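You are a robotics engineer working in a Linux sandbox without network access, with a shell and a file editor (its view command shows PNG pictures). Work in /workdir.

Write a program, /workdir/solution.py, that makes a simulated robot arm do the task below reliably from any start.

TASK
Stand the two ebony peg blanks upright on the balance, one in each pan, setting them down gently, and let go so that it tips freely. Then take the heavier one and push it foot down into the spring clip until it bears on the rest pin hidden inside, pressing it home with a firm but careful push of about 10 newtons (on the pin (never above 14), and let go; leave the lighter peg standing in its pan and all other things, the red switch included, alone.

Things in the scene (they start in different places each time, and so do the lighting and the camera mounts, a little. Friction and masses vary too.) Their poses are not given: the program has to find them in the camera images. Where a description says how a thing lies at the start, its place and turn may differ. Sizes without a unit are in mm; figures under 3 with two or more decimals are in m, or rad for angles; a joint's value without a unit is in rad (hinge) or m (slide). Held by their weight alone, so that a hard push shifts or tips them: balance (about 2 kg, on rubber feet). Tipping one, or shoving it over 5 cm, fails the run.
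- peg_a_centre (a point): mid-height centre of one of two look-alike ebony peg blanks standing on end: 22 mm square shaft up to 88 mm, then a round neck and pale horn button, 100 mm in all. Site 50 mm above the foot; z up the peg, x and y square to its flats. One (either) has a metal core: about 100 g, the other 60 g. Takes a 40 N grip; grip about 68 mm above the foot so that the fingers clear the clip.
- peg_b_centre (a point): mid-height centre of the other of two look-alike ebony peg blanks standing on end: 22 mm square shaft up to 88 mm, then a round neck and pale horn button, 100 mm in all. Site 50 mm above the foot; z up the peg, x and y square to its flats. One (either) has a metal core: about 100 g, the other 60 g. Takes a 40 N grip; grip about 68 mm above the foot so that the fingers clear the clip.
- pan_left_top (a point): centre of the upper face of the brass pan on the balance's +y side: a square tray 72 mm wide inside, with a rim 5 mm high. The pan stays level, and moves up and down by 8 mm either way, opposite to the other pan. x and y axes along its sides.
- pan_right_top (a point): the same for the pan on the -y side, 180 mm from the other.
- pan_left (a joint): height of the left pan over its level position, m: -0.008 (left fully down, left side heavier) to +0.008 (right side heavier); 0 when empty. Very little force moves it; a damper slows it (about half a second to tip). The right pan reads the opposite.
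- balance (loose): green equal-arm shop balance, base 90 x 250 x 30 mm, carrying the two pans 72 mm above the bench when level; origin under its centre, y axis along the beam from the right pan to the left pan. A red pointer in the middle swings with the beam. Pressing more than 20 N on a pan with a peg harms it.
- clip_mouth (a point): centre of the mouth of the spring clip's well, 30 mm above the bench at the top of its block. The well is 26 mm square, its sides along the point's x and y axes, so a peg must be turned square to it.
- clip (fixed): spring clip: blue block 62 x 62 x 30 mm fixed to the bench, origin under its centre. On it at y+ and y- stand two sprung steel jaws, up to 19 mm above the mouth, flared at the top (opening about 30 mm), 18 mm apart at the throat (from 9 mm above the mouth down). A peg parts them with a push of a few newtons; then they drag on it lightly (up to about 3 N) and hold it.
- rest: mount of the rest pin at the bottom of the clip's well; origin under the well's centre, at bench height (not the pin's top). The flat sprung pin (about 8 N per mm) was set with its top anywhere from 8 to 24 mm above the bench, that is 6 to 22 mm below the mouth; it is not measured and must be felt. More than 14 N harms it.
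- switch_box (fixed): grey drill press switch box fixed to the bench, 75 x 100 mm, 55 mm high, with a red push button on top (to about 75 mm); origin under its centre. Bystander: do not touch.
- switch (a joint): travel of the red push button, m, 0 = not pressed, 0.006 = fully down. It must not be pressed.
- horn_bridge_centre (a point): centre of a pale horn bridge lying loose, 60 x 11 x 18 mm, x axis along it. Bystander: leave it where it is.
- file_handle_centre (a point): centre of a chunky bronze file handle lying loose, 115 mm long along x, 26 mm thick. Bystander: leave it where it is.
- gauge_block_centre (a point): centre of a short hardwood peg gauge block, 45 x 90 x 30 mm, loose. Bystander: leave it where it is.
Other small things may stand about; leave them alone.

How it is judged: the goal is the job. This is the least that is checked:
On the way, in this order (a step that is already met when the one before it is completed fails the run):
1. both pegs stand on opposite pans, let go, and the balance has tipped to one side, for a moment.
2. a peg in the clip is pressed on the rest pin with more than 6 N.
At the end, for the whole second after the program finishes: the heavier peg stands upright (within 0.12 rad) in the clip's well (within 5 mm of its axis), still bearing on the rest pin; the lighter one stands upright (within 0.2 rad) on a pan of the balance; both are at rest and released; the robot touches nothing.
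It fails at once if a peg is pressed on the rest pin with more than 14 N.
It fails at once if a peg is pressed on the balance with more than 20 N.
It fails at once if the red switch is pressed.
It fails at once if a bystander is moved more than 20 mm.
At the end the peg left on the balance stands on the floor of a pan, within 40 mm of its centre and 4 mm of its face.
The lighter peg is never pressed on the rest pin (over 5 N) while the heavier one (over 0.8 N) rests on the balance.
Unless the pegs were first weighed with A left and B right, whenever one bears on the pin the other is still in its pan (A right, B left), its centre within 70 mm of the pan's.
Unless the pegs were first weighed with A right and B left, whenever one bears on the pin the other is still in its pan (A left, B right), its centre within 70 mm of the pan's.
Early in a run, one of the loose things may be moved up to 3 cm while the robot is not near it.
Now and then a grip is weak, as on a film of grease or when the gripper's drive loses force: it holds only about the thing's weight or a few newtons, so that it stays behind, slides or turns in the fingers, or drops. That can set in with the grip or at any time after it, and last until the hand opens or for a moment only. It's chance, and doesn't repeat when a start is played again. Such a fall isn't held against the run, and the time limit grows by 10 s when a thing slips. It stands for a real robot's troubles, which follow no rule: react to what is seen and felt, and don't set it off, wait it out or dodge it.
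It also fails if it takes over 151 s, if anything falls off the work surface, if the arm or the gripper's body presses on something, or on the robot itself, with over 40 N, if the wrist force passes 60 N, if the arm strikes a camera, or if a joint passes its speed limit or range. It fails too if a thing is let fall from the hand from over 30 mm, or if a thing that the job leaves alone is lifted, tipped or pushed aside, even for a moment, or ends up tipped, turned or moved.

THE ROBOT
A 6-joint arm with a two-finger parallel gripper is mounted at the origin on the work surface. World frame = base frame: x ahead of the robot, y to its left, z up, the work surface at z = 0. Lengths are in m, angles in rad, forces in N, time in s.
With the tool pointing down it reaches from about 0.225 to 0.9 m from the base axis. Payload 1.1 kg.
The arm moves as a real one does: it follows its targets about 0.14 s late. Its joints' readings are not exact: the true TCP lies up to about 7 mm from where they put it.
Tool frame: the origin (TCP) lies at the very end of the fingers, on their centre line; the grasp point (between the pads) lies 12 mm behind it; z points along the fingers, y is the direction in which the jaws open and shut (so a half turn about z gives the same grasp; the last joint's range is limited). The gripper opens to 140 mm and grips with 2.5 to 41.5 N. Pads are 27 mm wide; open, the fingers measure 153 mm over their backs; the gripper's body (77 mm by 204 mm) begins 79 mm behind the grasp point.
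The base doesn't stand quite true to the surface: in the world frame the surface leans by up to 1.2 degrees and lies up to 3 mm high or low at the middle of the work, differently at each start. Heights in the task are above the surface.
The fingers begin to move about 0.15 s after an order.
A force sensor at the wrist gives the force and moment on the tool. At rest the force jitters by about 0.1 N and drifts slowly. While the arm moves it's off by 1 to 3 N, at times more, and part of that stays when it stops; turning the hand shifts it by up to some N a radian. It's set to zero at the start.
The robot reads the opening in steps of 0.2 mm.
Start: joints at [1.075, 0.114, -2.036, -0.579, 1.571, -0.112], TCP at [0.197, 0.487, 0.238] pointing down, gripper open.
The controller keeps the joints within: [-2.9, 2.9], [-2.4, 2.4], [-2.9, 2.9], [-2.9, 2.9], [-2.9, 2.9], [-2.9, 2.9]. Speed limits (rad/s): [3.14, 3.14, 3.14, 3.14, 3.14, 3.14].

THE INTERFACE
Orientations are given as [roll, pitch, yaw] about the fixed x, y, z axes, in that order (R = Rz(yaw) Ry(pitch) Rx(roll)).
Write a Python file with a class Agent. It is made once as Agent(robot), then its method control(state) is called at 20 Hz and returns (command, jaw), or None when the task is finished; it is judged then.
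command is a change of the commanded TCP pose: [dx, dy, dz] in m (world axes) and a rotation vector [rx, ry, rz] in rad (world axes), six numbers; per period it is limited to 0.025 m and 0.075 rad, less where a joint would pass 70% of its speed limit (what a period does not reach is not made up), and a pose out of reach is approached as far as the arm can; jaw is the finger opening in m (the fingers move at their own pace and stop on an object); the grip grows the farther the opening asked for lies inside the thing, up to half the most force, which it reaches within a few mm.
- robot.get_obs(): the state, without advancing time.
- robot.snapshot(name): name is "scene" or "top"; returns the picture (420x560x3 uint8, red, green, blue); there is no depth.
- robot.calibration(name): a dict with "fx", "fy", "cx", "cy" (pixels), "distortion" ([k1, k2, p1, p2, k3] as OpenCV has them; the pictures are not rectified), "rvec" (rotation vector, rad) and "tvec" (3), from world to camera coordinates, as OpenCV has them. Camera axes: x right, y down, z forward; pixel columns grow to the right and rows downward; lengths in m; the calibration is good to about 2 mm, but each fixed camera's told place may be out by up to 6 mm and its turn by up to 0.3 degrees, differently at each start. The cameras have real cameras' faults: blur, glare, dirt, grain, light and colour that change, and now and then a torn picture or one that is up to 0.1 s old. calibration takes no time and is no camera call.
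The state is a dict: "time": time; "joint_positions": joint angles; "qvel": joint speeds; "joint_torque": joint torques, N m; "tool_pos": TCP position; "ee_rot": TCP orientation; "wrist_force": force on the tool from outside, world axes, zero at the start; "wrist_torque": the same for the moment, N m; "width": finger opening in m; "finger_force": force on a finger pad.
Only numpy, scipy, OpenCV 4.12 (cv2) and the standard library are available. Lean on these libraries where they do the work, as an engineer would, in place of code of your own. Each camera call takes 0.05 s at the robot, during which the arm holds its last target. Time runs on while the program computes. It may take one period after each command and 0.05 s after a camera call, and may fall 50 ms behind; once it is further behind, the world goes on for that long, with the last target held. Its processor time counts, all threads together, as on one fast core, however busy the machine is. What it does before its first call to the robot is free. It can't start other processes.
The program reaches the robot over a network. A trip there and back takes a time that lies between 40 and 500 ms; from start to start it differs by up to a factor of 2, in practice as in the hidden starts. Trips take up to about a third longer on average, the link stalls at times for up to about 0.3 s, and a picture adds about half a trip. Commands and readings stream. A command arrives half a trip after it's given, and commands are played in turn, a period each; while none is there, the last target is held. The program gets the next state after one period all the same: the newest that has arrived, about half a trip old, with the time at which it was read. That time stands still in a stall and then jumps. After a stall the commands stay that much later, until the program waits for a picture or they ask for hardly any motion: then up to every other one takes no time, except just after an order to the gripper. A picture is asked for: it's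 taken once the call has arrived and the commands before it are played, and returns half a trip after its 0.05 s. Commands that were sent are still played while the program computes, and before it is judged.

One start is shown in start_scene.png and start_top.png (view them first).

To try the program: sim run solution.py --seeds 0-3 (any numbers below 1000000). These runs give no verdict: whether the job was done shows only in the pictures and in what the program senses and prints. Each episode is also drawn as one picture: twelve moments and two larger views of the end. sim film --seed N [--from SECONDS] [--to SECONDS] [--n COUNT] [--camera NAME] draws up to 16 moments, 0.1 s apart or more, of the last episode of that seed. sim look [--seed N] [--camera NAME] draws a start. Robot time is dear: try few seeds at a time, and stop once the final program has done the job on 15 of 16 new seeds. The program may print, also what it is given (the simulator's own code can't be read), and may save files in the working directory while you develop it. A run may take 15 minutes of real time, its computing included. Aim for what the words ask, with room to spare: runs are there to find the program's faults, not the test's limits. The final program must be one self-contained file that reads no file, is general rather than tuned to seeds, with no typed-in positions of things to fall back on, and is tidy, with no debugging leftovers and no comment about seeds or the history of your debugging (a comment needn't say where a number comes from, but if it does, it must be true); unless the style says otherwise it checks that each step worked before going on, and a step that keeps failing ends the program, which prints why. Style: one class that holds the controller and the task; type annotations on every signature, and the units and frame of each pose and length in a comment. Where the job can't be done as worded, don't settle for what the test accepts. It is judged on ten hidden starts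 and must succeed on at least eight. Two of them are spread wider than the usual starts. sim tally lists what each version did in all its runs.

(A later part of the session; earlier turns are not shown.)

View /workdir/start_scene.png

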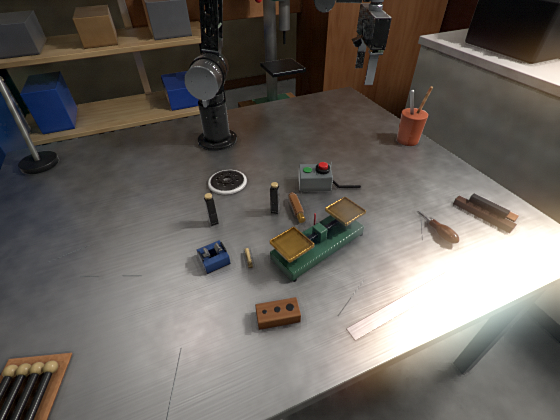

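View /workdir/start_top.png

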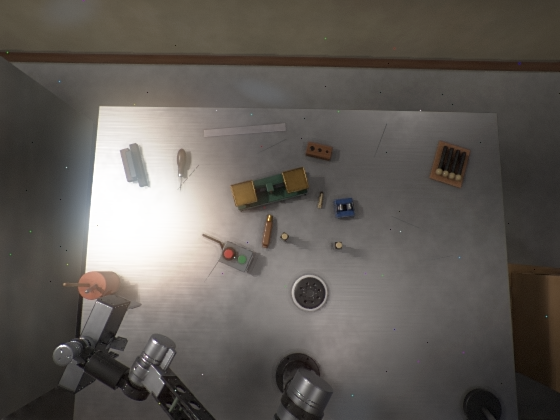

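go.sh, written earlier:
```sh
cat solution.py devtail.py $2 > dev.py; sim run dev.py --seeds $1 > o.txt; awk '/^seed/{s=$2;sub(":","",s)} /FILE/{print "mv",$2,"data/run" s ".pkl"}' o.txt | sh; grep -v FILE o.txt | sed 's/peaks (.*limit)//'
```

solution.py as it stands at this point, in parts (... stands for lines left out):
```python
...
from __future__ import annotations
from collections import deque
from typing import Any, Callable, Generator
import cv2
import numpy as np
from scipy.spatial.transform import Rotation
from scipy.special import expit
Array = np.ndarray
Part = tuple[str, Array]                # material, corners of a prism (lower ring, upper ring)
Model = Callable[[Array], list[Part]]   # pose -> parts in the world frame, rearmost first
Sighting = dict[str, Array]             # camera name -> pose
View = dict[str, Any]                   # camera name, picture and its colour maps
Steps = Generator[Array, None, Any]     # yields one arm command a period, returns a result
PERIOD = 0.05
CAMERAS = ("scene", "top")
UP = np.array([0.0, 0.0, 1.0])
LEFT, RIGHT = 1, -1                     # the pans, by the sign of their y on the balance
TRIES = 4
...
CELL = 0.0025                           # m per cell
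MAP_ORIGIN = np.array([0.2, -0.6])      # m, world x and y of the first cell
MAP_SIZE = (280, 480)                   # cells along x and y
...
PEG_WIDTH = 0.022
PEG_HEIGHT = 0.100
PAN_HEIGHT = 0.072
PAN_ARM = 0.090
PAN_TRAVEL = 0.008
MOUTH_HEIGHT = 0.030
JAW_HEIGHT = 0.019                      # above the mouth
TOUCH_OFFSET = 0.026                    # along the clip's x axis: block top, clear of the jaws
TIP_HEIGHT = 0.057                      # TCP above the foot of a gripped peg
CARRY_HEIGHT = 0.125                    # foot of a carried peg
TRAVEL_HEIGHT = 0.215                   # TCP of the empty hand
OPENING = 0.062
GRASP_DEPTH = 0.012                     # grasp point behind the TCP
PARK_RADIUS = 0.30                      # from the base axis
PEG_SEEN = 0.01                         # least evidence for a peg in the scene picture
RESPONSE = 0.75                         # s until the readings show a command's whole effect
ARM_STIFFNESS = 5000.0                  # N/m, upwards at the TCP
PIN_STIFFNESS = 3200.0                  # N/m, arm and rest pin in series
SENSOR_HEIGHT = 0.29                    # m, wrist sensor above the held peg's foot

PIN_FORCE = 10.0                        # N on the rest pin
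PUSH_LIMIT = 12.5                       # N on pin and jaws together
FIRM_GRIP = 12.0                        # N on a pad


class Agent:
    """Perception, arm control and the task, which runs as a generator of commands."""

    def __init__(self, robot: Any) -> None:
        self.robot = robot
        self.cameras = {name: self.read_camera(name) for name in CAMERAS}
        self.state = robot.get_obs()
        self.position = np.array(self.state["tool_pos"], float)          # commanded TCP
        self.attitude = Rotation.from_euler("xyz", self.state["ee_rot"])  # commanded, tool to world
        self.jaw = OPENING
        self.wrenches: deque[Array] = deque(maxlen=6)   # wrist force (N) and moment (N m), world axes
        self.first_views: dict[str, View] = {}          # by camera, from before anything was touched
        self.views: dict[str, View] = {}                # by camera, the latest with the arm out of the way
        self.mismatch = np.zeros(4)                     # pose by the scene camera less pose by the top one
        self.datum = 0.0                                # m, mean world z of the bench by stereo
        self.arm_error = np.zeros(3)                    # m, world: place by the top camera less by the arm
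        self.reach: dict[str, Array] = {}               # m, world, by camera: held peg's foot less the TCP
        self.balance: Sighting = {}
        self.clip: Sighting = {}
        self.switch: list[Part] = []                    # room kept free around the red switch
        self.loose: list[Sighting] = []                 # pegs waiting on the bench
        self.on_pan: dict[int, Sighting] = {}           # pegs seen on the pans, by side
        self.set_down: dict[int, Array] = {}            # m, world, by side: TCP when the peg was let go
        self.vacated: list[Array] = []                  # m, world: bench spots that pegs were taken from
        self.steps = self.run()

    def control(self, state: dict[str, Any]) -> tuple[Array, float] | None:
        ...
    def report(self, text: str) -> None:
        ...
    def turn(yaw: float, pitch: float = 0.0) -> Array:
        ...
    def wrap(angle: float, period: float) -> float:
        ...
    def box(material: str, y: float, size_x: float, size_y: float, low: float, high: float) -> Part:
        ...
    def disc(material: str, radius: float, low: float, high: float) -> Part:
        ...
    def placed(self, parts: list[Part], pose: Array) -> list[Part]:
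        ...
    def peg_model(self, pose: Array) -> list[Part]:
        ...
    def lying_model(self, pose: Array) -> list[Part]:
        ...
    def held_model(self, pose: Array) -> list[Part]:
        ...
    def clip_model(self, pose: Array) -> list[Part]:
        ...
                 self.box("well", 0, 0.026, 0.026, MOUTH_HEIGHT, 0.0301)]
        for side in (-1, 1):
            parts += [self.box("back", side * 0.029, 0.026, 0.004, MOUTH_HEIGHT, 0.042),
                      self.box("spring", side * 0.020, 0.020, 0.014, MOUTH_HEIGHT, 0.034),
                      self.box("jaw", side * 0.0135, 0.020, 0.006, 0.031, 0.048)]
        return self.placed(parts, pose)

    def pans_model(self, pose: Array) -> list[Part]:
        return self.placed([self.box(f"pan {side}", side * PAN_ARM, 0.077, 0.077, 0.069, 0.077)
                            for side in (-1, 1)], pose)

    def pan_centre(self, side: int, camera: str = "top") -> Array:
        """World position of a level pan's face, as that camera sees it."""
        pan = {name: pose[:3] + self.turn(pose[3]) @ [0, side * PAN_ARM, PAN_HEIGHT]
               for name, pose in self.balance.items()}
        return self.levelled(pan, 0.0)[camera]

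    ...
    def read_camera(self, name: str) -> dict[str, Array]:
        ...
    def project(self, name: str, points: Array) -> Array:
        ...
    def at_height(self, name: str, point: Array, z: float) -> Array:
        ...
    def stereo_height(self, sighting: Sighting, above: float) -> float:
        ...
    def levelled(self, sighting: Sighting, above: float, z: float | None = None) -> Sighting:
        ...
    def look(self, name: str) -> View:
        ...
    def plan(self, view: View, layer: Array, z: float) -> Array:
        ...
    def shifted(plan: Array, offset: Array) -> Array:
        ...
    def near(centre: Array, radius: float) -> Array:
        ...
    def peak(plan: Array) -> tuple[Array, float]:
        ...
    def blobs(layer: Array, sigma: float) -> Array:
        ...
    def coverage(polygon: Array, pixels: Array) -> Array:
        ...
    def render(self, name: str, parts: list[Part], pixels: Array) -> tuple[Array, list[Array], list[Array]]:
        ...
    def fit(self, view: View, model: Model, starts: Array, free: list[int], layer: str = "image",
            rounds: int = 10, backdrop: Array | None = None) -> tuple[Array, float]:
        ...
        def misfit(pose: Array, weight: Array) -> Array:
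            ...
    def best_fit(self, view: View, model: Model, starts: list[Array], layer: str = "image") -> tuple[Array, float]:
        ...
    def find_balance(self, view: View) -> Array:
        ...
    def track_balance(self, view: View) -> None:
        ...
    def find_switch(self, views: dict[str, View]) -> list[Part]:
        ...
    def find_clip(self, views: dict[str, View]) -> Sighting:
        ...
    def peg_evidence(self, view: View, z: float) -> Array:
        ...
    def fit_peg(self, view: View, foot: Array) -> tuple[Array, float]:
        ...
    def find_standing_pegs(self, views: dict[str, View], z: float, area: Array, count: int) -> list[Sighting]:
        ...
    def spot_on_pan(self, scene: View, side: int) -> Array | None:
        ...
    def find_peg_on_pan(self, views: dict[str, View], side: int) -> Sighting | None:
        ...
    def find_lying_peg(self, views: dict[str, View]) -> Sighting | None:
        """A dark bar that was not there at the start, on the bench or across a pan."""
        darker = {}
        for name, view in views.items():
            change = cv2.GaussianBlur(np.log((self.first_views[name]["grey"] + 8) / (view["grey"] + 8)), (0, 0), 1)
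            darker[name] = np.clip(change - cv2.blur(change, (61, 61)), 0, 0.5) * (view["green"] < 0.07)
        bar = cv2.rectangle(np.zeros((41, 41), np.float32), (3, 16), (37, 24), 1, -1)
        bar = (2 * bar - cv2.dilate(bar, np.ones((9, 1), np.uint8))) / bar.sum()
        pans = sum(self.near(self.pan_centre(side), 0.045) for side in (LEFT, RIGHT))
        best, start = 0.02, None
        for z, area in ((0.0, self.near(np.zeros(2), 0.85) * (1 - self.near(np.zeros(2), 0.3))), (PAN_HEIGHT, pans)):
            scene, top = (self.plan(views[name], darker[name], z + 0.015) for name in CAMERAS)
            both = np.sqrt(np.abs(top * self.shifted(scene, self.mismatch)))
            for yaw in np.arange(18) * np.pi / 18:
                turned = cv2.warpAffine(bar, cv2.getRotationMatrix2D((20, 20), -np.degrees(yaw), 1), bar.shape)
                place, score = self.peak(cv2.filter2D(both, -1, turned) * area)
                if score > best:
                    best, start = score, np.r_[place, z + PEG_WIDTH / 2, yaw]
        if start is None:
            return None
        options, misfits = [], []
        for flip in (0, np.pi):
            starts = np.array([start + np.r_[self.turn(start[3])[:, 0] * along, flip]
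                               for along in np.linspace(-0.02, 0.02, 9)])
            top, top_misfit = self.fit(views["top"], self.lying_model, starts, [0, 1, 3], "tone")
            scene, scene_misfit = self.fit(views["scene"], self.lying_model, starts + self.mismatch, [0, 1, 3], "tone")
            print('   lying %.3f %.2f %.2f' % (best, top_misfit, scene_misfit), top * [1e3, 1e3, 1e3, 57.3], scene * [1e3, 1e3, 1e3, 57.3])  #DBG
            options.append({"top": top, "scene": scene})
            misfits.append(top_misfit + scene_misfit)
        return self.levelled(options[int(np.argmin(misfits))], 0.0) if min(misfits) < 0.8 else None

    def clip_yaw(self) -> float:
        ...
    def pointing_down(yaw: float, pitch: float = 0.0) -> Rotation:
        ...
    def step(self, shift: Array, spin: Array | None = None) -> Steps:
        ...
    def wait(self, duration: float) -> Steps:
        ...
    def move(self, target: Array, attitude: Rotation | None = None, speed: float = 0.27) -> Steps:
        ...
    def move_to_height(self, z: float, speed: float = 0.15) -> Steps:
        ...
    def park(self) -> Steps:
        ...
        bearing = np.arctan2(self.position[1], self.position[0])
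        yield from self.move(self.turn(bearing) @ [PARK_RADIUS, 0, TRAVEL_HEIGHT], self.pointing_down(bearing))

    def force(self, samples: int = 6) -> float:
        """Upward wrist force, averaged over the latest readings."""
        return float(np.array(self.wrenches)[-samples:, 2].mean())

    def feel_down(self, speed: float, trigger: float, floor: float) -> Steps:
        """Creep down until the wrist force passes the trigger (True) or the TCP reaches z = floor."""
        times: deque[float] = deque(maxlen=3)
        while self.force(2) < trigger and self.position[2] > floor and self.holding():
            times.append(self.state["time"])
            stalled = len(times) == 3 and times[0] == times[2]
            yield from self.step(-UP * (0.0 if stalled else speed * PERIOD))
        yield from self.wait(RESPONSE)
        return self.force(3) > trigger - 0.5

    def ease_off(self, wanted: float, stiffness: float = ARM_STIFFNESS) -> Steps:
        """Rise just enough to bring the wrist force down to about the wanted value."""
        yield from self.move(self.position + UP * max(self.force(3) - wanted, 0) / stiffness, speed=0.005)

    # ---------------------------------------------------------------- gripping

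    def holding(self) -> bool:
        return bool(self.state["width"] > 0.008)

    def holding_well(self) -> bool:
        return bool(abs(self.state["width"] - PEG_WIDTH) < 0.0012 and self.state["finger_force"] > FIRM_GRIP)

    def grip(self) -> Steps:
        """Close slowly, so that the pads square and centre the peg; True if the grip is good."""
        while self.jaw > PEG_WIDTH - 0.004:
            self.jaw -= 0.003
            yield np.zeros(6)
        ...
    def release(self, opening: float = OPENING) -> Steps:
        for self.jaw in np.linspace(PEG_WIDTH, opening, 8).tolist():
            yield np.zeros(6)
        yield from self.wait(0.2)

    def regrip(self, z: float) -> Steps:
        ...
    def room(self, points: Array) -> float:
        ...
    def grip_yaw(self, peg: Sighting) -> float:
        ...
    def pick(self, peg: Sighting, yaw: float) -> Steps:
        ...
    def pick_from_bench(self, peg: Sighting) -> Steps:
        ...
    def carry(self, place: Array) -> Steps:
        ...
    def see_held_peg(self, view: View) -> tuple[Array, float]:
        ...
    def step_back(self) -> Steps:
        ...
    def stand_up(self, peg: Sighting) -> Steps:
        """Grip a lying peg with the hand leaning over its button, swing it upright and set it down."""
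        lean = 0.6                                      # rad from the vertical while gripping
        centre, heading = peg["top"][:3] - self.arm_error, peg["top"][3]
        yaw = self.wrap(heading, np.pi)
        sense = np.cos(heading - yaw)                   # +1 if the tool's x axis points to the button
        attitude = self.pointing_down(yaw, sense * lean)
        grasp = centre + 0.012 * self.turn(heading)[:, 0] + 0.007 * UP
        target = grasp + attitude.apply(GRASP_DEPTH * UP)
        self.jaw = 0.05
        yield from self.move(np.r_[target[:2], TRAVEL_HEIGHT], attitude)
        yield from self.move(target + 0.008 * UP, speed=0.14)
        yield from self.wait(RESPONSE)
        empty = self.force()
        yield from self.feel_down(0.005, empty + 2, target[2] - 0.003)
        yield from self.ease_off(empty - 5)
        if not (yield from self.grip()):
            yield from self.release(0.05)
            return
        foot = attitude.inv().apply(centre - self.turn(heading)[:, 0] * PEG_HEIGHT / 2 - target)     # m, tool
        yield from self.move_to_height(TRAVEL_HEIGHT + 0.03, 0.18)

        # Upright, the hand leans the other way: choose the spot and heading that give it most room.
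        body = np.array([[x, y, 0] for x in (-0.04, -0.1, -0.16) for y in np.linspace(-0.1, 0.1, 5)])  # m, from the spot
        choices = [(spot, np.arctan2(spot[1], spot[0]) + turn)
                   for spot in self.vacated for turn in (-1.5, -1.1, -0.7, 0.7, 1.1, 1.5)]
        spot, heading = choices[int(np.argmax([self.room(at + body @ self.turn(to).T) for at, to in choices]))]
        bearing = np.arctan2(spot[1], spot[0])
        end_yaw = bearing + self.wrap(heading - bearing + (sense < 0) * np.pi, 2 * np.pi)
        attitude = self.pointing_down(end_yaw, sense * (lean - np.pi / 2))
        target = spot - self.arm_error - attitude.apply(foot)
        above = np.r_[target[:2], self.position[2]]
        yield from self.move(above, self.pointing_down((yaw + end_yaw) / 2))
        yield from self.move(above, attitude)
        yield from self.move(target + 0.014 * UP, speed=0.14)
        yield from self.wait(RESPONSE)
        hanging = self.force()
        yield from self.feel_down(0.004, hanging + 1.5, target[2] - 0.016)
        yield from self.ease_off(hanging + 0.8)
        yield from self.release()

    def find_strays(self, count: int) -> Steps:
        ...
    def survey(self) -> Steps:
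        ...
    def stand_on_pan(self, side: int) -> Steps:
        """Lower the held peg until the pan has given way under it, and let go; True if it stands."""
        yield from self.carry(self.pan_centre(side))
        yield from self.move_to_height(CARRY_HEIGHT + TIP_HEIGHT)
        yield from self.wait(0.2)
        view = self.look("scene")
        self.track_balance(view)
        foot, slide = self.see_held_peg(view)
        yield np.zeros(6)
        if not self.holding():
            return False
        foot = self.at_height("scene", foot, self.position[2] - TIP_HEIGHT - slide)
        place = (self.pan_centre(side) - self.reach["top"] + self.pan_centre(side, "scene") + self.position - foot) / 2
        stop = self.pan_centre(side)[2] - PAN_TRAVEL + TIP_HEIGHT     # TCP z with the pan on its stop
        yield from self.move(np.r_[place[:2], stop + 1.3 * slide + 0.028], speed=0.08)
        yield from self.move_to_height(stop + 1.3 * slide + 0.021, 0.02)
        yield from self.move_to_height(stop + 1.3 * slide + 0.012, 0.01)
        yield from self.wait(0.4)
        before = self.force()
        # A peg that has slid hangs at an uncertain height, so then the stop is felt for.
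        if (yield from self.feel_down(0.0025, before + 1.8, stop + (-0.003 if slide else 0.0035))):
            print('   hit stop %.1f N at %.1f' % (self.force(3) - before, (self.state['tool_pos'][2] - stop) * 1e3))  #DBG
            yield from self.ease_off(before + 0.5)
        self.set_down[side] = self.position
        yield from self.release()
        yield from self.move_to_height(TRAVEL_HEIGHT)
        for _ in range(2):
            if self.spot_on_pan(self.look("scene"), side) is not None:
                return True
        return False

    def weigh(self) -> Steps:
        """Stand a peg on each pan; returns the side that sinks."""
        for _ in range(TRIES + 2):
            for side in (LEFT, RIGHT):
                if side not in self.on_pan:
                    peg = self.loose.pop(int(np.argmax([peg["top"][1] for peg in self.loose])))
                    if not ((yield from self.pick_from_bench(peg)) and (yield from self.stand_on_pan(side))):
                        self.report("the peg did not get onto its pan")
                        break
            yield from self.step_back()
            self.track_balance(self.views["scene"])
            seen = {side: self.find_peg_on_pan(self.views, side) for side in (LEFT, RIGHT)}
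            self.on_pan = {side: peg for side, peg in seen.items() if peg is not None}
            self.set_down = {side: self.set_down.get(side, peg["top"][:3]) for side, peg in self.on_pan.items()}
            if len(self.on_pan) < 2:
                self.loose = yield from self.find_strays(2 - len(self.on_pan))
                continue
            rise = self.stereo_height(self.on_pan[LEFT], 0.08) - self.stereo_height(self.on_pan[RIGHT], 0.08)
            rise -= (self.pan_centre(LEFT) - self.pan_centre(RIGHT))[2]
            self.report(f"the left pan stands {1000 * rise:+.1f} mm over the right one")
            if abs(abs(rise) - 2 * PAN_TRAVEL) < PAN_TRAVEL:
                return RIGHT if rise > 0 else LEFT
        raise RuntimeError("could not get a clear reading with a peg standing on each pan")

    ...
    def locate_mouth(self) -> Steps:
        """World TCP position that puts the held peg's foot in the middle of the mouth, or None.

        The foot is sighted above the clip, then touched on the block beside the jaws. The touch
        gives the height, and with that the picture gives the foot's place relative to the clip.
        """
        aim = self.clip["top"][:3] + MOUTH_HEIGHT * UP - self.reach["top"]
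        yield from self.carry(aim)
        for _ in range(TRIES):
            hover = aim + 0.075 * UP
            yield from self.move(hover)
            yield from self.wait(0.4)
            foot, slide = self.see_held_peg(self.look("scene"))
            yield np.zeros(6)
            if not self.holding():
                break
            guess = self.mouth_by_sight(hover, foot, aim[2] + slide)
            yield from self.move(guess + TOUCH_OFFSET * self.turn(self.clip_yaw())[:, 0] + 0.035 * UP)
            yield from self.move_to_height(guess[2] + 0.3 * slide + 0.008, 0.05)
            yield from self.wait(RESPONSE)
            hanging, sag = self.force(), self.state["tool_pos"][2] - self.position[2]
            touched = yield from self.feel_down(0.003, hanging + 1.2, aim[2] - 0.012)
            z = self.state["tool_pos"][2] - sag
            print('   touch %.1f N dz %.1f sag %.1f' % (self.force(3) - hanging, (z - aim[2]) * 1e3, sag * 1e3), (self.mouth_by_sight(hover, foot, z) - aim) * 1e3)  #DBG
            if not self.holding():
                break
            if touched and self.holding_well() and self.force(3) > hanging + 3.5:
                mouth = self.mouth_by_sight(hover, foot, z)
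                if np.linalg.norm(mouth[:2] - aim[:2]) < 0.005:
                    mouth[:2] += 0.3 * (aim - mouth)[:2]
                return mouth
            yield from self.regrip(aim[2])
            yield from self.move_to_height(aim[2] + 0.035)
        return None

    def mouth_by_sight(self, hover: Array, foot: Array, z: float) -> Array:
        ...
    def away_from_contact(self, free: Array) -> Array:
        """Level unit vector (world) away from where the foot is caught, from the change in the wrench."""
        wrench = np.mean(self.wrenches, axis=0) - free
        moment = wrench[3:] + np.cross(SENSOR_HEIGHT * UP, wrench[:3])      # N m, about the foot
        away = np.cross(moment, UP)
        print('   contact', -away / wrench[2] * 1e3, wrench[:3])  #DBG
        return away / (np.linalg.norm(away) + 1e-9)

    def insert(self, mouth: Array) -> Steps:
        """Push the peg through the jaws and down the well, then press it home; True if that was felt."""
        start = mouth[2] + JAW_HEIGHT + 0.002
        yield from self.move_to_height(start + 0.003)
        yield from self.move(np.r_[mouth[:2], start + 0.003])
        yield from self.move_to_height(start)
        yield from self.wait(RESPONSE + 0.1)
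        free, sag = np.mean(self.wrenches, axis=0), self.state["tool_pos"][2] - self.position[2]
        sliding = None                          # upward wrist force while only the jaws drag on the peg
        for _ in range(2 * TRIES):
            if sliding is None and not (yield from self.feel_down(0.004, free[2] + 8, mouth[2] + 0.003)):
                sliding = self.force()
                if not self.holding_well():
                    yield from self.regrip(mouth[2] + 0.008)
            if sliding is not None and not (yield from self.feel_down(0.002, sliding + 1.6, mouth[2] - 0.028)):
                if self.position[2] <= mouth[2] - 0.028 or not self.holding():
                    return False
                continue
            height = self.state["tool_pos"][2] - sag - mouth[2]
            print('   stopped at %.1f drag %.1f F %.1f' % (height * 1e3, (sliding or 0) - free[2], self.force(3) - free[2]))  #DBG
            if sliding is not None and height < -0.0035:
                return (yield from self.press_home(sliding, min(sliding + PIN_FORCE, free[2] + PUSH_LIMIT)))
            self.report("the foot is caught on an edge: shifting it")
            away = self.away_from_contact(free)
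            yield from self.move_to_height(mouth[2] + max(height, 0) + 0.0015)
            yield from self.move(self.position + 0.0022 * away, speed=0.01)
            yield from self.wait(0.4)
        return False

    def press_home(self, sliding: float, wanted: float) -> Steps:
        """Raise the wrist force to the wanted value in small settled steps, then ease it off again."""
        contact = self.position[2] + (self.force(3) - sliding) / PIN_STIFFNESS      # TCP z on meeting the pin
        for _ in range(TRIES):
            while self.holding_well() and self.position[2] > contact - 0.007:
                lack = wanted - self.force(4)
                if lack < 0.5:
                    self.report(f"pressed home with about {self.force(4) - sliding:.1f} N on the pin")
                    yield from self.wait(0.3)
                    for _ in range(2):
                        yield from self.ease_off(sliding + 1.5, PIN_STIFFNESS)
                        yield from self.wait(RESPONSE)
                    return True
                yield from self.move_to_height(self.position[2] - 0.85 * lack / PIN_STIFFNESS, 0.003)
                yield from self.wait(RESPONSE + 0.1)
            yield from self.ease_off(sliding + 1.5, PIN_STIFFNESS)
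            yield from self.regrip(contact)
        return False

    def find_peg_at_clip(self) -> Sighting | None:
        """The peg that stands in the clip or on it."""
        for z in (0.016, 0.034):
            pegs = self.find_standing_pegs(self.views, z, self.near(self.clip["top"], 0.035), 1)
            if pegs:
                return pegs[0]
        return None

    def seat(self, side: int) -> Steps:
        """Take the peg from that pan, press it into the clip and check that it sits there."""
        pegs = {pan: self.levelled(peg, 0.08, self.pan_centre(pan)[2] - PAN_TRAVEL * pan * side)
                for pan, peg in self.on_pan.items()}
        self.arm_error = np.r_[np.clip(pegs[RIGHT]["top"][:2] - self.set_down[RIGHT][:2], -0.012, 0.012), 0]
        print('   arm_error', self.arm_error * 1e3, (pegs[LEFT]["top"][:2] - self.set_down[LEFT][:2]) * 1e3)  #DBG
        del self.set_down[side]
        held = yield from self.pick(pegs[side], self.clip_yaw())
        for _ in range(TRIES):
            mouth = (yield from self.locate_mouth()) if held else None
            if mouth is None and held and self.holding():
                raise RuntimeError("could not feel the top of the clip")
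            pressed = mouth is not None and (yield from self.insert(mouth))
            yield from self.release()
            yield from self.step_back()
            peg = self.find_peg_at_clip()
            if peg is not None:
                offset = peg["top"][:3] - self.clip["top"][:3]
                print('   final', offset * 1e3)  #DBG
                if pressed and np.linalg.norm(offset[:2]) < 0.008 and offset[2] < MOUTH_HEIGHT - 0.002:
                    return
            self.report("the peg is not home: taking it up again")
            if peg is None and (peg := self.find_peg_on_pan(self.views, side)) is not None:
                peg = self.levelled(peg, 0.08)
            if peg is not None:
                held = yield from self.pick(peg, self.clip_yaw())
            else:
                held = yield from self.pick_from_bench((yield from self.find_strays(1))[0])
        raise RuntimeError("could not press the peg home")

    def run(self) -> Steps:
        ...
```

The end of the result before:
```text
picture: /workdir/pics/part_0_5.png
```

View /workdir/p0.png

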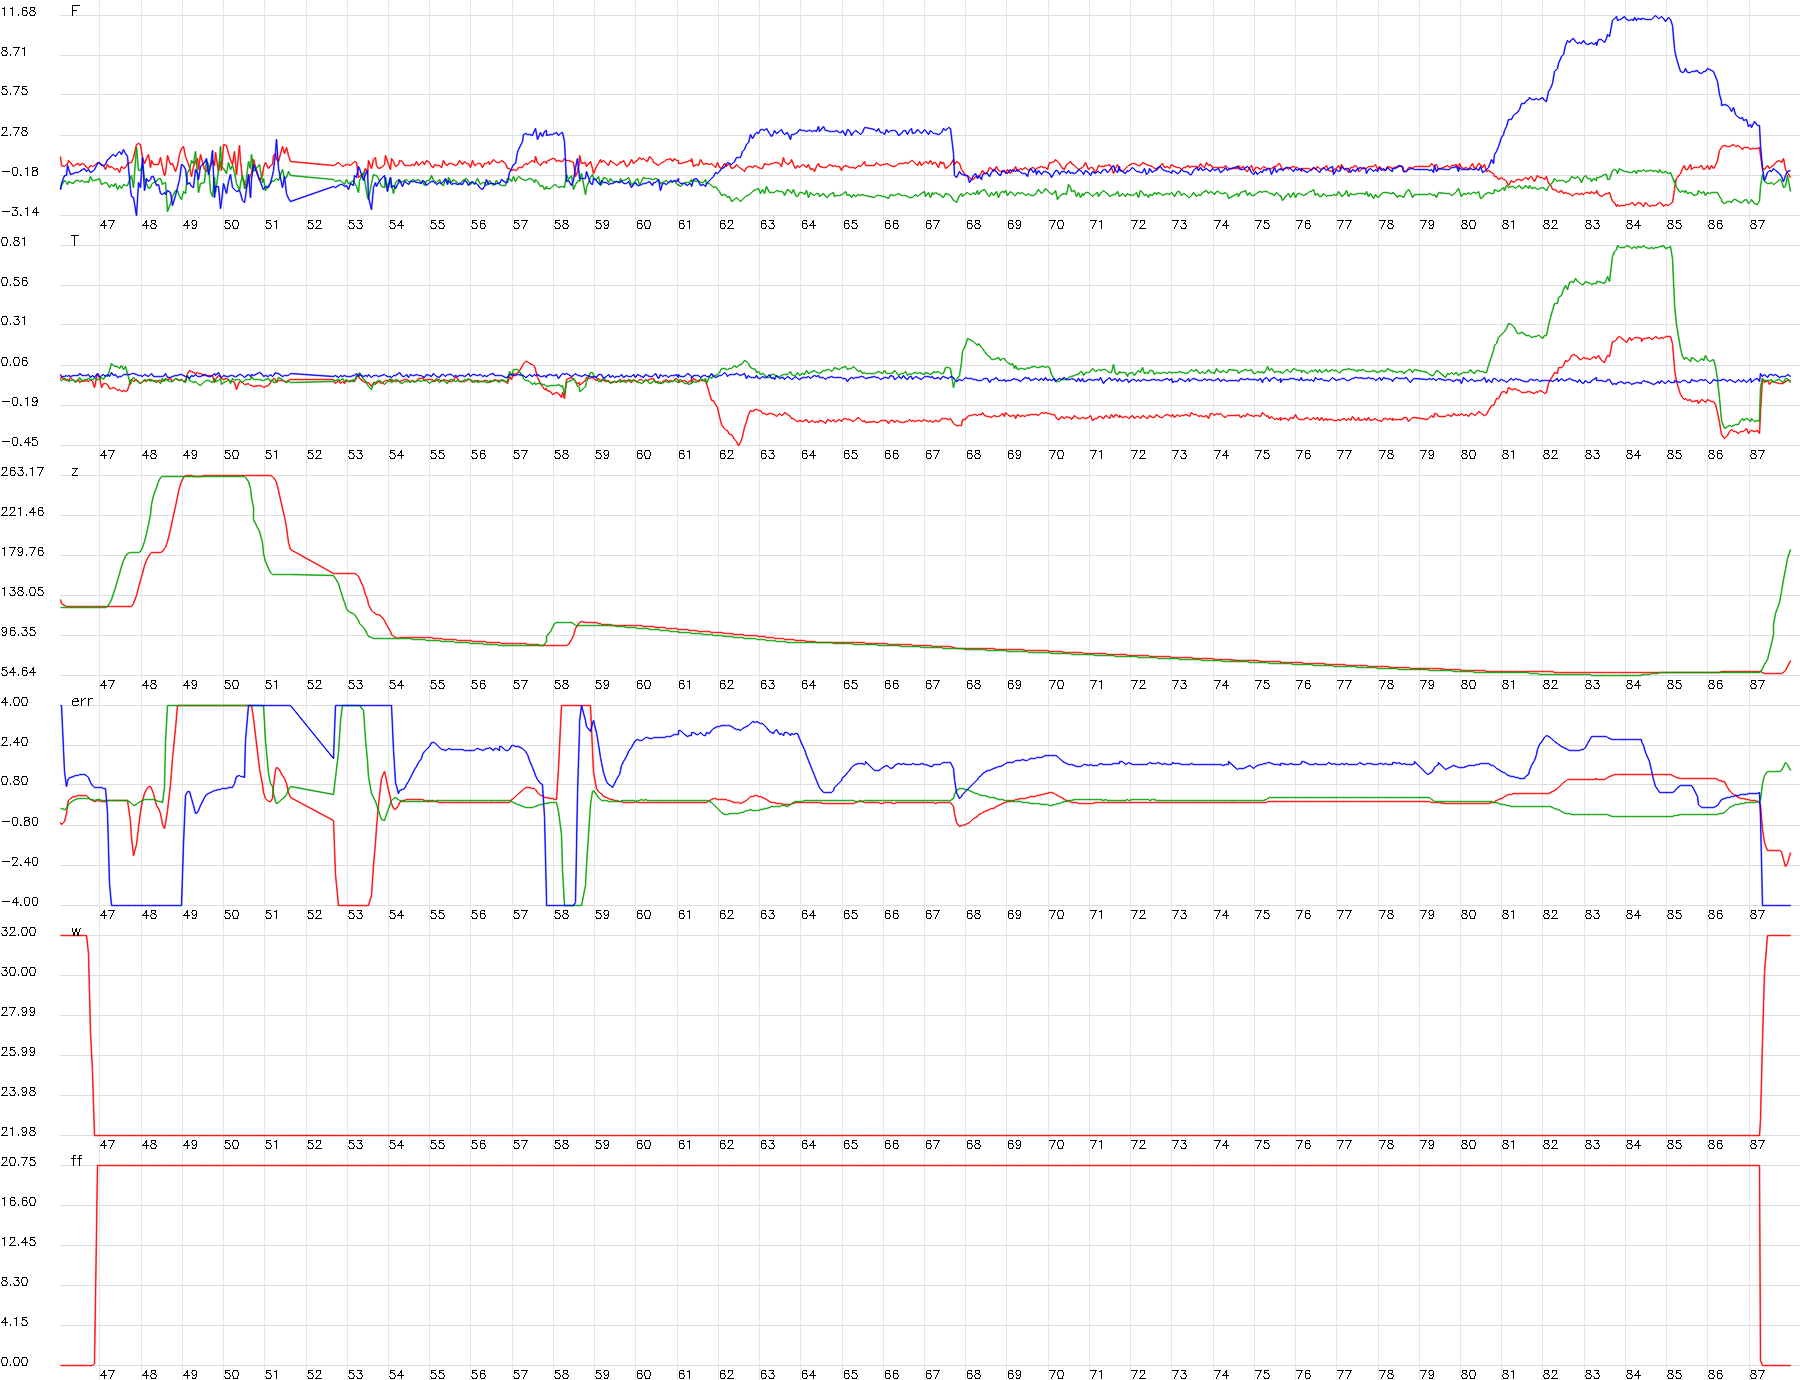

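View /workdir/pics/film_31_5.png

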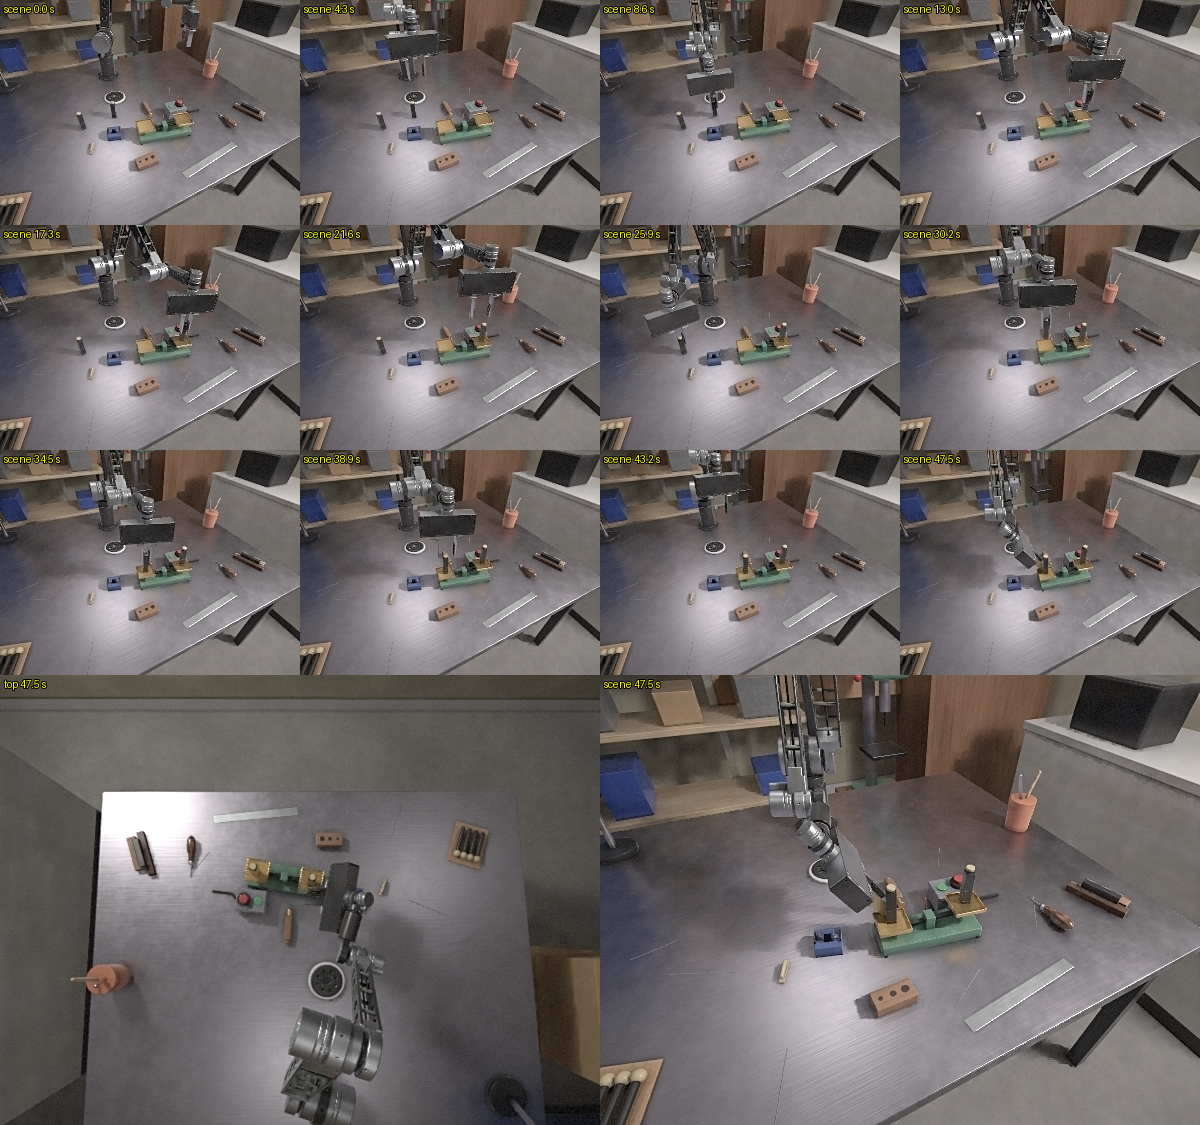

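```bash
cd /workdir; cat > ed.py <<'E'
s=open('solution.py').read()
def rep(a,b):
    global s
    assert s.count(a)==1,(s.count(a),a)
    s=s.replace(a,b)
def cut(a,b,new):
    global s
    i=s.index(a); j=s.index(b,i); s=s[:i]+new+s[j:]
def save(): open('solution.py','w').write(s)
E
python3 - <<'E'
from ed import *
cut("    def pans_model","    def pan_centre",'''    def pans_model(self, pose: Array, lift: float = 0.0) -> list[Part]:
        """The two pans, the left one raised by lift (m) and the right one lowered by as much."""
        return self.placed([self.box(f"pan {side}", side * PAN_ARM, 0.077, 0.077, 0.069 + side * lift,
                                     0.077 + side * lift) for side in (LEFT, RIGHT)], pose)

    def loaded_pans_model(self, pose: Array) -> list[Part]:
        """The pans with their pegs, for the scene camera: the balance's pose and pitch, then the lift."""
        return self.pans_model(pose[:4], pose[5]) + [self.peg_model(peg["scene"])[0] for peg in self.on_pan.values()]

''')
cut("            rise = self.stereo_height(self.on_pan[LEFT]","        raise RuntimeError(\"could not get a clear",'''            starts = [np.r_[self.balance["scene"], 0, lift] for lift in np.linspace(-1, 1, 5) * PAN_TRAVEL]
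            lift = self.fit(self.views["scene"], self.loaded_pans_model, np.array(starts), [0, 1, 5], "tint")[0][5]
            rise = self.stereo_height(self.on_pan[LEFT], 0.08) - self.stereo_height(self.on_pan[RIGHT], 0.08)
            self.report(f"left over right: pan {2000 * lift:+.1f} mm, peg {1000 * rise:+.1f} mm")
            if abs(lift) > PAN_TRAVEL / 2 and abs(rise - 2 * lift) < 1.5 * PAN_TRAVEL:
                return RIGHT if lift > 0 else LEFT
''')
cut("    def feel_down","    def ease_off",'''    def feel_down(self, speed: float, trigger: float, floor: float) -> Steps:
        """Creep down until the wrist force passes the trigger (True) or the TCP reaches world z = floor."""
        times: deque[float] = deque(maxlen=3)
        forces = deque([self.force()], maxlen=50)
        while self.force(2) < trigger and self.position[2] > floor and self.holding():
            times.append(self.state["time"])
            forces.append(self.force(1))
            stalled = len(times) == 3 and times[0] == times[2]
            yield from self.step(-UP * (0.0 if stalled else speed * PERIOD))
        self.gliding = float(np.median(forces))
        yield from self.wait(RESPONSE)
        return self.force(3) > trigger - 0.5

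    def bears(self, wanted: float) -> Steps:
        """Push on a little; True if the wrist force builds up to the wanted value, False if the peg slips."""
        for _ in range(2):
            if self.force(3) < wanted:
                yield from self.move_to_height(self.position[2] - 0.0006)
                yield from self.wait(RESPONSE)
        return self.force(3) >= wanted and self.holding_well()

''')
rep("        self.first_views: dict","        self.gliding = 0.0                              # N, upward wrist force just before the last contact\n        self.first_views: dict")
rep('''        for self.jaw in np.linspace(PEG_WIDTH, opening, 8).tolist():
            yield np.zeros(6)
''','''        """Let the grip fade, then open."""
        for width in np.r_[np.linspace(PEG_WIDTH - 0.004, PEG_WIDTH, 5), np.linspace(PEG_WIDTH + 0.002, opening, 4)]:
            self.jaw = float(width)
            yield np.zeros(6)
''')
rep("if touched and self.holding_well() and self.force(3) > hanging + 3.5:","if touched and (yield from self.bears(hanging + 5.5)):")
rep("touched = yield from self.feel_down(0.003,","touched = yield from self.feel_down(0.0025,")
rep("guess[2] + 0.3 * slide + 0.008","guess[2] + 0.3 * slide + 0.009")
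rep('''        yield from self.carry(aim)
        for _''','''        for _''')
cut("    def insert","    def find_peg_at_clip",'''    def insert(self, mouth: Array) -> Steps:
        """Push the peg through the jaws and down the well, then press it home; True if that was felt.

        If it slips at the jaws, it is gripped afresh and lifted clear for another try.
        """
        start = mouth[2] + JAW_HEIGHT + 0.002
        yield from self.move_to_height(start + 0.003)
        yield from self.move(np.r_[mouth[:2], start + 0.003])
        yield from self.move_to_height(start)
        yield from self.wait(RESPONSE + 0.1)
        free, sag = np.mean(self.wrenches, axis=0), self.state["tool_pos"][2] - self.position[2]
        through = False                         # whether the foot has passed the jaws' throat
        for _ in range(2 * TRIES):
            if not through and not (yield from self.feel_down(0.004, free[2] + 8, mouth[2] + 0.003)):
                through = True
                if self.force() > free[2] + JAW_DRAG or not self.holding_well():
                    if self.holding() and (yield from self.regrip(mouth[2] + 0.008)):
                        yield from self.move_to_height(mouth[2] + 0.04)
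                    return False
            trigger = np.clip(self.force(), free[2] + 1, free[2] + JAW_DRAG) + 1.6
            if through and not (yield from self.feel_down(0.002, trigger, mouth[2] - 0.028)):
                if self.position[2] <= mouth[2] - 0.028 or not self.holding():
                    return False
                continue
            height = self.state["tool_pos"][2] - sag - mouth[2]
            print('   stopped at %.1f drag %.1f F %.1f' % (height * 1e3, self.gliding - free[2], self.force(3) - free[2]))  #DBG
            if through and height < -0.0035:
                return (yield from self.press_home(free[2]))
            self.report("the foot is caught on an edge: shifting it")
            away = self.away_from_contact(free)
            yield from self.move_to_height(mouth[2] + max(height, 0) + 0.002)
            yield from self.move(self.position + 0.0022 * away, speed=0.01)
            yield from self.wait(RESPONSE)
        return False

    def press_home(self, hanging: float) -> Steps:
        """Raise the force on the pin in small settled steps, then ease off so the peg stays on it.

        Hanging is the upward wrist force with the peg in the air.
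        """
        wanted = min(self.gliding + PIN_FORCE, hanging + PUSH_LIMIT)
        contact = self.position[2] + (self.force(3) - self.gliding) / PIN_STIFFNESS     # TCP z on meeting the pin
        for _ in range(TRIES):
            while self.holding_well() and self.position[2] > contact - 0.007:
                lack = wanted - self.force(4)
                if lack < 0.5:
                    self.report(f"pressed home with about {self.force(4) - self.gliding:.1f} N on the pin")
                    for _ in range(TRIES):
                        if self.force(3) > hanging + 2.8:
                            yield from self.ease_off(hanging + 1.5, 1.2 * PIN_STIFFNESS)
                            yield from self.wait(RESPONSE)
                    print('   eased to %.1f' % (self.force(3) - hanging))  #DBG
                    return True
                yield from self.move_to_height(self.position[2] - 0.85 * min(lack, 6) / PIN_STIFFNESS, 0.003)
                yield from self.wait(RESPONSE + 0.25)
            yield from self.ease_off(hanging + 1.5, PIN_STIFFNESS)
            yield from self.regrip(contact)
        return False

''')
cut("            mouth = (yield from self.locate_mouth()) if held","            yield from self.release()",'''            pressed = held and (yield from self.put_in_clip())
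''')
rep("    def find_peg_at_clip",'''    def put_in_clip(self) -> Steps:
        """Carry the held peg to the clip and press it home; False once it is lost or stuck in the clip."""
        yield from self.carry(self.clip["top"][:3] - self.reach["top"])
        for _ in range(TRIES):
            mouth = yield from self.locate_mouth()
            if mouth is None:
                return False
            if (yield from self.insert(mouth)):
                return True
            if self.position[2] < mouth[2] + 0.03:
                return False
        raise RuntimeError("the peg keeps slipping at the clip's jaws")

    def find_peg_at_clip''')
rep('''            if not self.holding():
                break
            guess''','''            if not self.holding():
                return None
            guess''')
rep('''            if not self.holding():
                break
            if touched''','''            if not self.holding():
                return None
            if touched''')
rep('''aim[2] + 0.035)
        return None''','''aim[2] + 0.035)
        raise RuntimeError("could not feel the top of the clip")''')
rep("FIRM_GRIP =","JAW_DRAG = 3.0                          # N, the most that the jaws drag on a peg\nFIRM_GRIP =")
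rep("if min(misfits) < 0.8 else None","if min(misfits) < 0.0 else None")
save()
E
sed -i 's/s.state\[.time.\])); return v/s.state["time"])); (n=="top" and len(s.pics)>2 and s.save()); return v/' devtail.py
sh go.sh 5-12
```

```text
seed 5: ran (91.12 s, 3.57 s of it while the program computed)
  : {'wrist_N': 9.71, 'joint_speed': 0.38}
  printed:
       cand 4.38 0.11 0.12 [ 447.8 -252.2    0.    10.4] [ 456.8 -257.3    0.    14.8]
       cand 2.67 0.22 0.22 [436.4 -91.    0.   79.1] [438.8 -98.6   0.   -1.7]
       discord [ 4.3 -3.   0.  -0.6]
    [  4.2 s] the peg has been moved by 11 mm
    [ 11.7 s] the balance has been moved by 28 mm
       held [-10.8  12.3   0. ] -3.3 slide -8.1  0.39
       onpan 1 0.021
       held [-2.2  4.6  0. ] 3.9 slide 0.2  0.35
       onpan -1 0.029
       onpan 1 0.012
       onpan -1 0.031
    [ 41.9 s] left over right: pan +16.1 mm, peg -4.1 mm
       onpan 1 0.012
       onpan -1 0.027
    [ 43.7 s] left over right: pan +16.3 mm, peg -2.5 mm
       onpan 1 0.011
       onpan -1 0.027
    [ 45.5 s] left over right: pan +16.3 mm, peg +11.5 mm
       arm_error [-1.5  1.6  0. ] [-11.3   6.6]
       held [ -1.2  -0.6 -12. ] 6.0 slide 8.5  0.32
       touch 8.0 N dz -0.1 sag 0.9 [ 0.1 -3.3 -0.1]
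       stopped at -11.6 drag 0.5 F 6.8
    [ 83.2 s] pressed home with about 9.9 N on the pin
       eased to 2.7
       cand 1.95 0.30 0.16 [ 559.5 -131.6   16.   -11.5] [ 559.2 -133.7   16.   -12.4]
       final [-1.1 -0.7 22.3]
       onpan 1 0.013
    [ 89.4 s] done
seed 6: ran (91.24 s, 3.22 s of it while the program computed)
  : {'wrist_N': 9.43, 'joint_speed': 0.35}
  printed:
       cand 7.13 0.21 0.06 [ 615.  -243.2    0.    26.6] [ 615.4 -241.     0.     9.6]
       cand 7.11 0.14 0.06 [ 508.5 -203.8    0.    15.2] [ 507.8 -200.8    0.    12. ]
       discord [ 0.3 -1.3  0.  -0.9]
    [  5.2 s] the balance has been moved by 24 mm
       held [-13.7  12.3 -12. ] 12.8 slide 4.1  0.19
       onpan 1 0.021
       held [-11.    7.3 -12. ] 7.7 slide 3.4  0.16
       onpan -1 0.043
       onpan 1 0.027
       onpan -1 0.044
    [ 45.2 s] left over right: pan +16.3 mm, peg +18.0 mm
       arm_error [0.5 3.8 0. ] [-3.   3.8]
       held [ 4.3 -0.8  0. ] 4.5 slide 4.2  0.20
       touch 8.7 N dz 0.1 sag 0.6 [-3.2  1.6  0.1]
       stopped at -17.1 drag 0.7 F 7.5
    [ 81.2 s] pressed home with about 9.5 N on the pin
       eased to 0.5
       cand 7.33 0.24 0.33 [ 589.9 -320.5   16.    74.8] [ 592.2 -319.1   16.    -4.9]
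       final [ 0.6  0.2 15.5]
       onpan 1 0.028
    [ 89.4 s] done
seed 7: ran (86.65 s, 3.21 s of it while the program computed)
  : {'wrist_N': 10.65, 'joint_speed': 0.33}
  printed:
       cand 4.66 0.06 0.06 [ 578.9 -251.9    0.    37.7] [ 579.7 -249.     0.    28.2]
       cand 4.57 0.15 0.07 [ 509.1 -104.5    0.    26.8] [ 507.8 -100.7    0.     9.2]
       discord [ 3.5 -4.6  0.   0.4]
    [ 12.0 s] the balance has been moved by 16 mm
       held [0.9 2.3 0. ] -2.2 slide -1.4  0.12
       onpan 1 0.030
       held [-2.   3.3  0. ] -3.6 slide -3.1  0.11
       onpan -1 0.026
       onpan 1 0.031
       onpan -1 0.026
    [ 42.7 s] left over right: pan +17.1 mm, peg +20.3 mm
       arm_error [-3.4  2.6  0. ] [-2.   2.6]
       held [ 3.7 -0.2  0. ] -1.3 slide 1.4  0.06
       touch 8.2 N dz 1.4 sag 0.8 [-2.3 -1.7  1.4]
       stopped at -20.9 drag 0.9 F 7.6
    [ 78.1 s] pressed home with about 9.8 N on the pin
       eased to 0.9
       cand 3.95 0.36 0.16 [ 642.9 -183.7   16.    13.2] [ 646.9 -182.7   16.     7.1]
       final [-0.  -0.2 12.4]
       onpan 1 0.034
    [ 84.9 s] done
seed 8: ran (99.01 s, 3.37 s of it while the program computed)
  : {'wrist_N': 10.46, 'joint_speed': 0.35}
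  printed:
       cand 6.71 0.27 0.14 [ 462.1 -124.9    0.   -14.2] [ 470.3 -122.3    0.    58.7]
       cand 6.41 0.09 0.20 [ 390.5 -286.9    0.    54. ] [ 397.3 -283.9    0.    51. ]
       discord [-2.1  2.7  0.   0.7]
    [  4.9 s] the balance has been moved by 16 mm
       held [ -7.7   1.5 -12. ] 6.3 slide 6.7  0.11
       hit stop 8.0 N at 7.0
       onpan 1 0.027
       held [-13.7   4.5 -12. ] 0.1 slide 0.1  0.14
       onpan -1 0.038
       onpan 1 0.032
       onpan -1 0.040
    [ 49.6 s] left over right: pan -17.4 mm, peg -15.7 mm
       arm_error [0.5 1.1 0. ] [0.8 2.2]
       held [1.8 6.5 0. ] 1.2 slide 1.5  0.08
       touch 8.4 N dz 0.7 sag 0.7 [-0.6 -1.4  0.7]
       stopped at -22.0 drag 1.0 F 7.4
    [ 90.1 s] pressed home with about 10.0 N on the pin
       eased to 2.8
       cand 5.77 0.42 0.18 [ 652.9 -223.7   16.     4.4] [ 667.8 -223.3   16.     1.2]
       final [-0.1  0.8 10.8]
       onpan -1 0.043
    [ 97.2 s] done
seed 9: ran (52.18 s, 4.02 s of it while the program computed)
  : {'wrist_N': 4.8, 'joint_speed': 0.35}
  printed:
       cand 4.85 0.18 0.06 [ 461.3 -252.9    0.    35.1] [ 447.6 -253.5    0.    23.1]
       cand 4.57 0.36 0.32 [450.2 -31.3   0.   36. ] [436.2 -31.8   0.   51.5]
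       discord [-1.6 -0.8  0.   0.6]
    [  3.8 s] the balance has been moved by 20 mm
       held [-3.3  7.7  0. ] -5.5 slide -5.7  0.35
       onpan 1 0.017
       held [-3.3 10.8  0. ] -8.7 slide -8.1  0.28
       onpan -1 0.020
       onpan 1 0.016
       onpan -1 0.019
    [ 42.0 s] left over right: pan +15.4 mm, peg -10.2 mm
       onpan 1 0.016
       onpan -1 0.020
    [ 43.7 s] left over right: pan +15.5 mm, peg -10.4 mm
       onpan 1 0.018
       onpan -1 0.019
    [ 45.4 s] left over right: pan +15.5 mm, peg -10.5 mm
       onpan 1 0.019
       onpan -1 0.018
    [ 47.1 s] left over right: pan +15.5 mm, peg -10.4 mm
       onpan 1 0.020
       onpan -1 0.018
    [ 48.7 s] left over right: pan +15.4 mm, peg -10.2 mm
       onpan 1 0.018
       onpan -1 0.018
    [ 50.4 s] left over right: pan +15.5 mm, peg -8.9 mm
    [ 50.4 s] giving up: could not get a clear reading with a peg standing on each pan
seed 10: ran (83.68 s, 3.15 s of it while the program computed)
  : {'wrist_N': 9.84, 'joint_speed': 0.33}
  printed:
       cand 7.99 0.15 0.08 [ 475.5 -238.8    0.     8.9] [ 477.6 -234.2    0.    10.8]
       cand 6.95 0.12 0.06 [ 630.6 -163.7    0.    47.4] [ 633.1 -159.7    0.    50.7]
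       discord [ 5.2 -4.4  0.   0.9]
    [ 12.7 s] the balance has been moved by 21 mm
       held [-0.8  4.2  0. ] -1.9 slide -2.2  0.08
       onpan 1 0.027
       held [-4.1  4.1  0. ] -4.3 slide -4.4  0.10
       onpan -1 0.034
       onpan 1 0.027
       onpan -1 0.033
    [ 43.6 s] left over right: pan -16.0 mm, peg -13.7 mm
       arm_error [-0.9  1.4  0. ] [1.  1.9]
       held [ -9.3   0.7 -12. ] 4.6 slide 4.1  0.14
       touch 8.0 N dz 4.9 sag 0.7 [ 1.4 -2.   4.9]
       stopped at -12.1 drag 0.9 F 6.8
    [ 75.8 s] pressed home with about 9.6 N on the pin
       eased to 1.0
       cand 7.27 0.42 0.21 [ 552.3 -248.2   16.    -2.2] [ 551.9 -244.9   16.    89.9]
       final [ 1.8 -0.3 20.7]
       onpan -1 0.035
    [ 82.0 s] done
seed 11: ran (96.77 s, 3.08 s of it while the program computed)
  : {'wrist_N': 10.08, 'joint_speed': 0.39}
  printed:
       cand 5.13 0.12 0.05 [ 359.  -349.     0.    13.4] [ 364.4 -351.9    0.    10.7]
       cand 4.24 0.16 0.06 [ 517.2 -160.1    0.     9.6] [ 521.8 -162.2    0.    -2.3]
       discord [-2.2  0.9  0.   1. ]
    [  5.7 s] the balance has been moved by 27 mm
       held [-1.6 -1.3  0. ] 3.0 slide 1.2  0.17
       onpan 1 0.032
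       held [-1.7  0.3  0. ] 8.0 slide 3.3  0.12
       onpan -1 0.035
       onpan 1 0.032
       onpan -1 0.037
    [ 47.2 s] left over right: pan -16.0 mm, peg -16.6 mm
       arm_error [-1.7  4.1  0. ] [-2.   3.2]
       held [ -6.4   1.6 -12. ] 8.9 slide 6.7  0.12
       touch 8.3 N dz 1.3 sag 0.3 [-2.  -1.6  1.3]
       stopped at -19.9 drag 0.7 F 7.2
    [ 87.8 s] pressed home with about 9.7 N on the pin
       eased to 2.7
       cand 4.52 0.43 0.16 [ 648.4 -194.8   16.    86.8] [ 655.9 -199.5   16.     2. ]
       final [ 0.2  1.4 13.4]
       onpan -1 0.035
    [ 95.0 s] done
seed 12: ran (84.9 s, 2.98 s of it while the program computed)
  : {'wrist_N': 10.28, 'joint_speed': 0.34}
  printed:
       cand 4.21 0.13 0.04 [ 531.6 -283.5    0.   -18.4] [ 534.2 -285.2    0.   -10.9]
       cand 3.64 0.24 0.07 [526.5 -25.8   0.   35.6] [529.8 -29.8   0.    9.4]
       discord [-2.9 -1.2  0.   1.2]
    [  4.1 s] the balance has been moved by 16 mm
       held [0.4 6.2 0. ] -5.4 slide -4.3  0.21
       onpan 1 0.018
       held [-11.3  10.9 -12. ] -1.5 slide -2.4  0.13
       onpan -1 0.029
       onpan 1 0.019
       onpan -1 0.029
    [ 41.4 s] left over right: pan -17.5 mm, peg -17.5 mm
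       arm_error [0.7 8.6 0. ] [-1.9  8.4]
       held [1.2 1.6 0. ] -2.2 slide -0.4  0.11
       touch 7.0 N dz 1.0 sag 1.2 [ 0.1 -0.7  1. ]
       stopped at -13.7 drag 0.8 F 6.9
    [ 76.6 s] pressed home with about 9.9 N on the pin
       eased to 1.7
       cand 2.78 0.22 0.11 [ 661.9 -180.8   16.    83.8] [ 659.1 -182.3   16.    -3. ]
       final [-0.8  0.2 19.3]
       onpan -1 0.031
    [ 83.2 s] done
seed 5 drawn, picture: /workdir/pics/film_39_5.png
seed 6 drawn, picture: /workdir/pics/film_39_6.png
seed 7 drawn, picture: /workdir/pics/film_39_7.png
seed 8 drawn, picture: /workdir/pics/film_39_8.png
seed 9 drawn, picture: /workdir/pics/film_39_9.png
seed 10 drawn, picture: /workdir/pics/film_39_10.png
seed 11 drawn, picture: /workdir/pics/film_39_11.png
seed 12 drawn, picture: /workdir/pics/film_39_12.png
8 run
```

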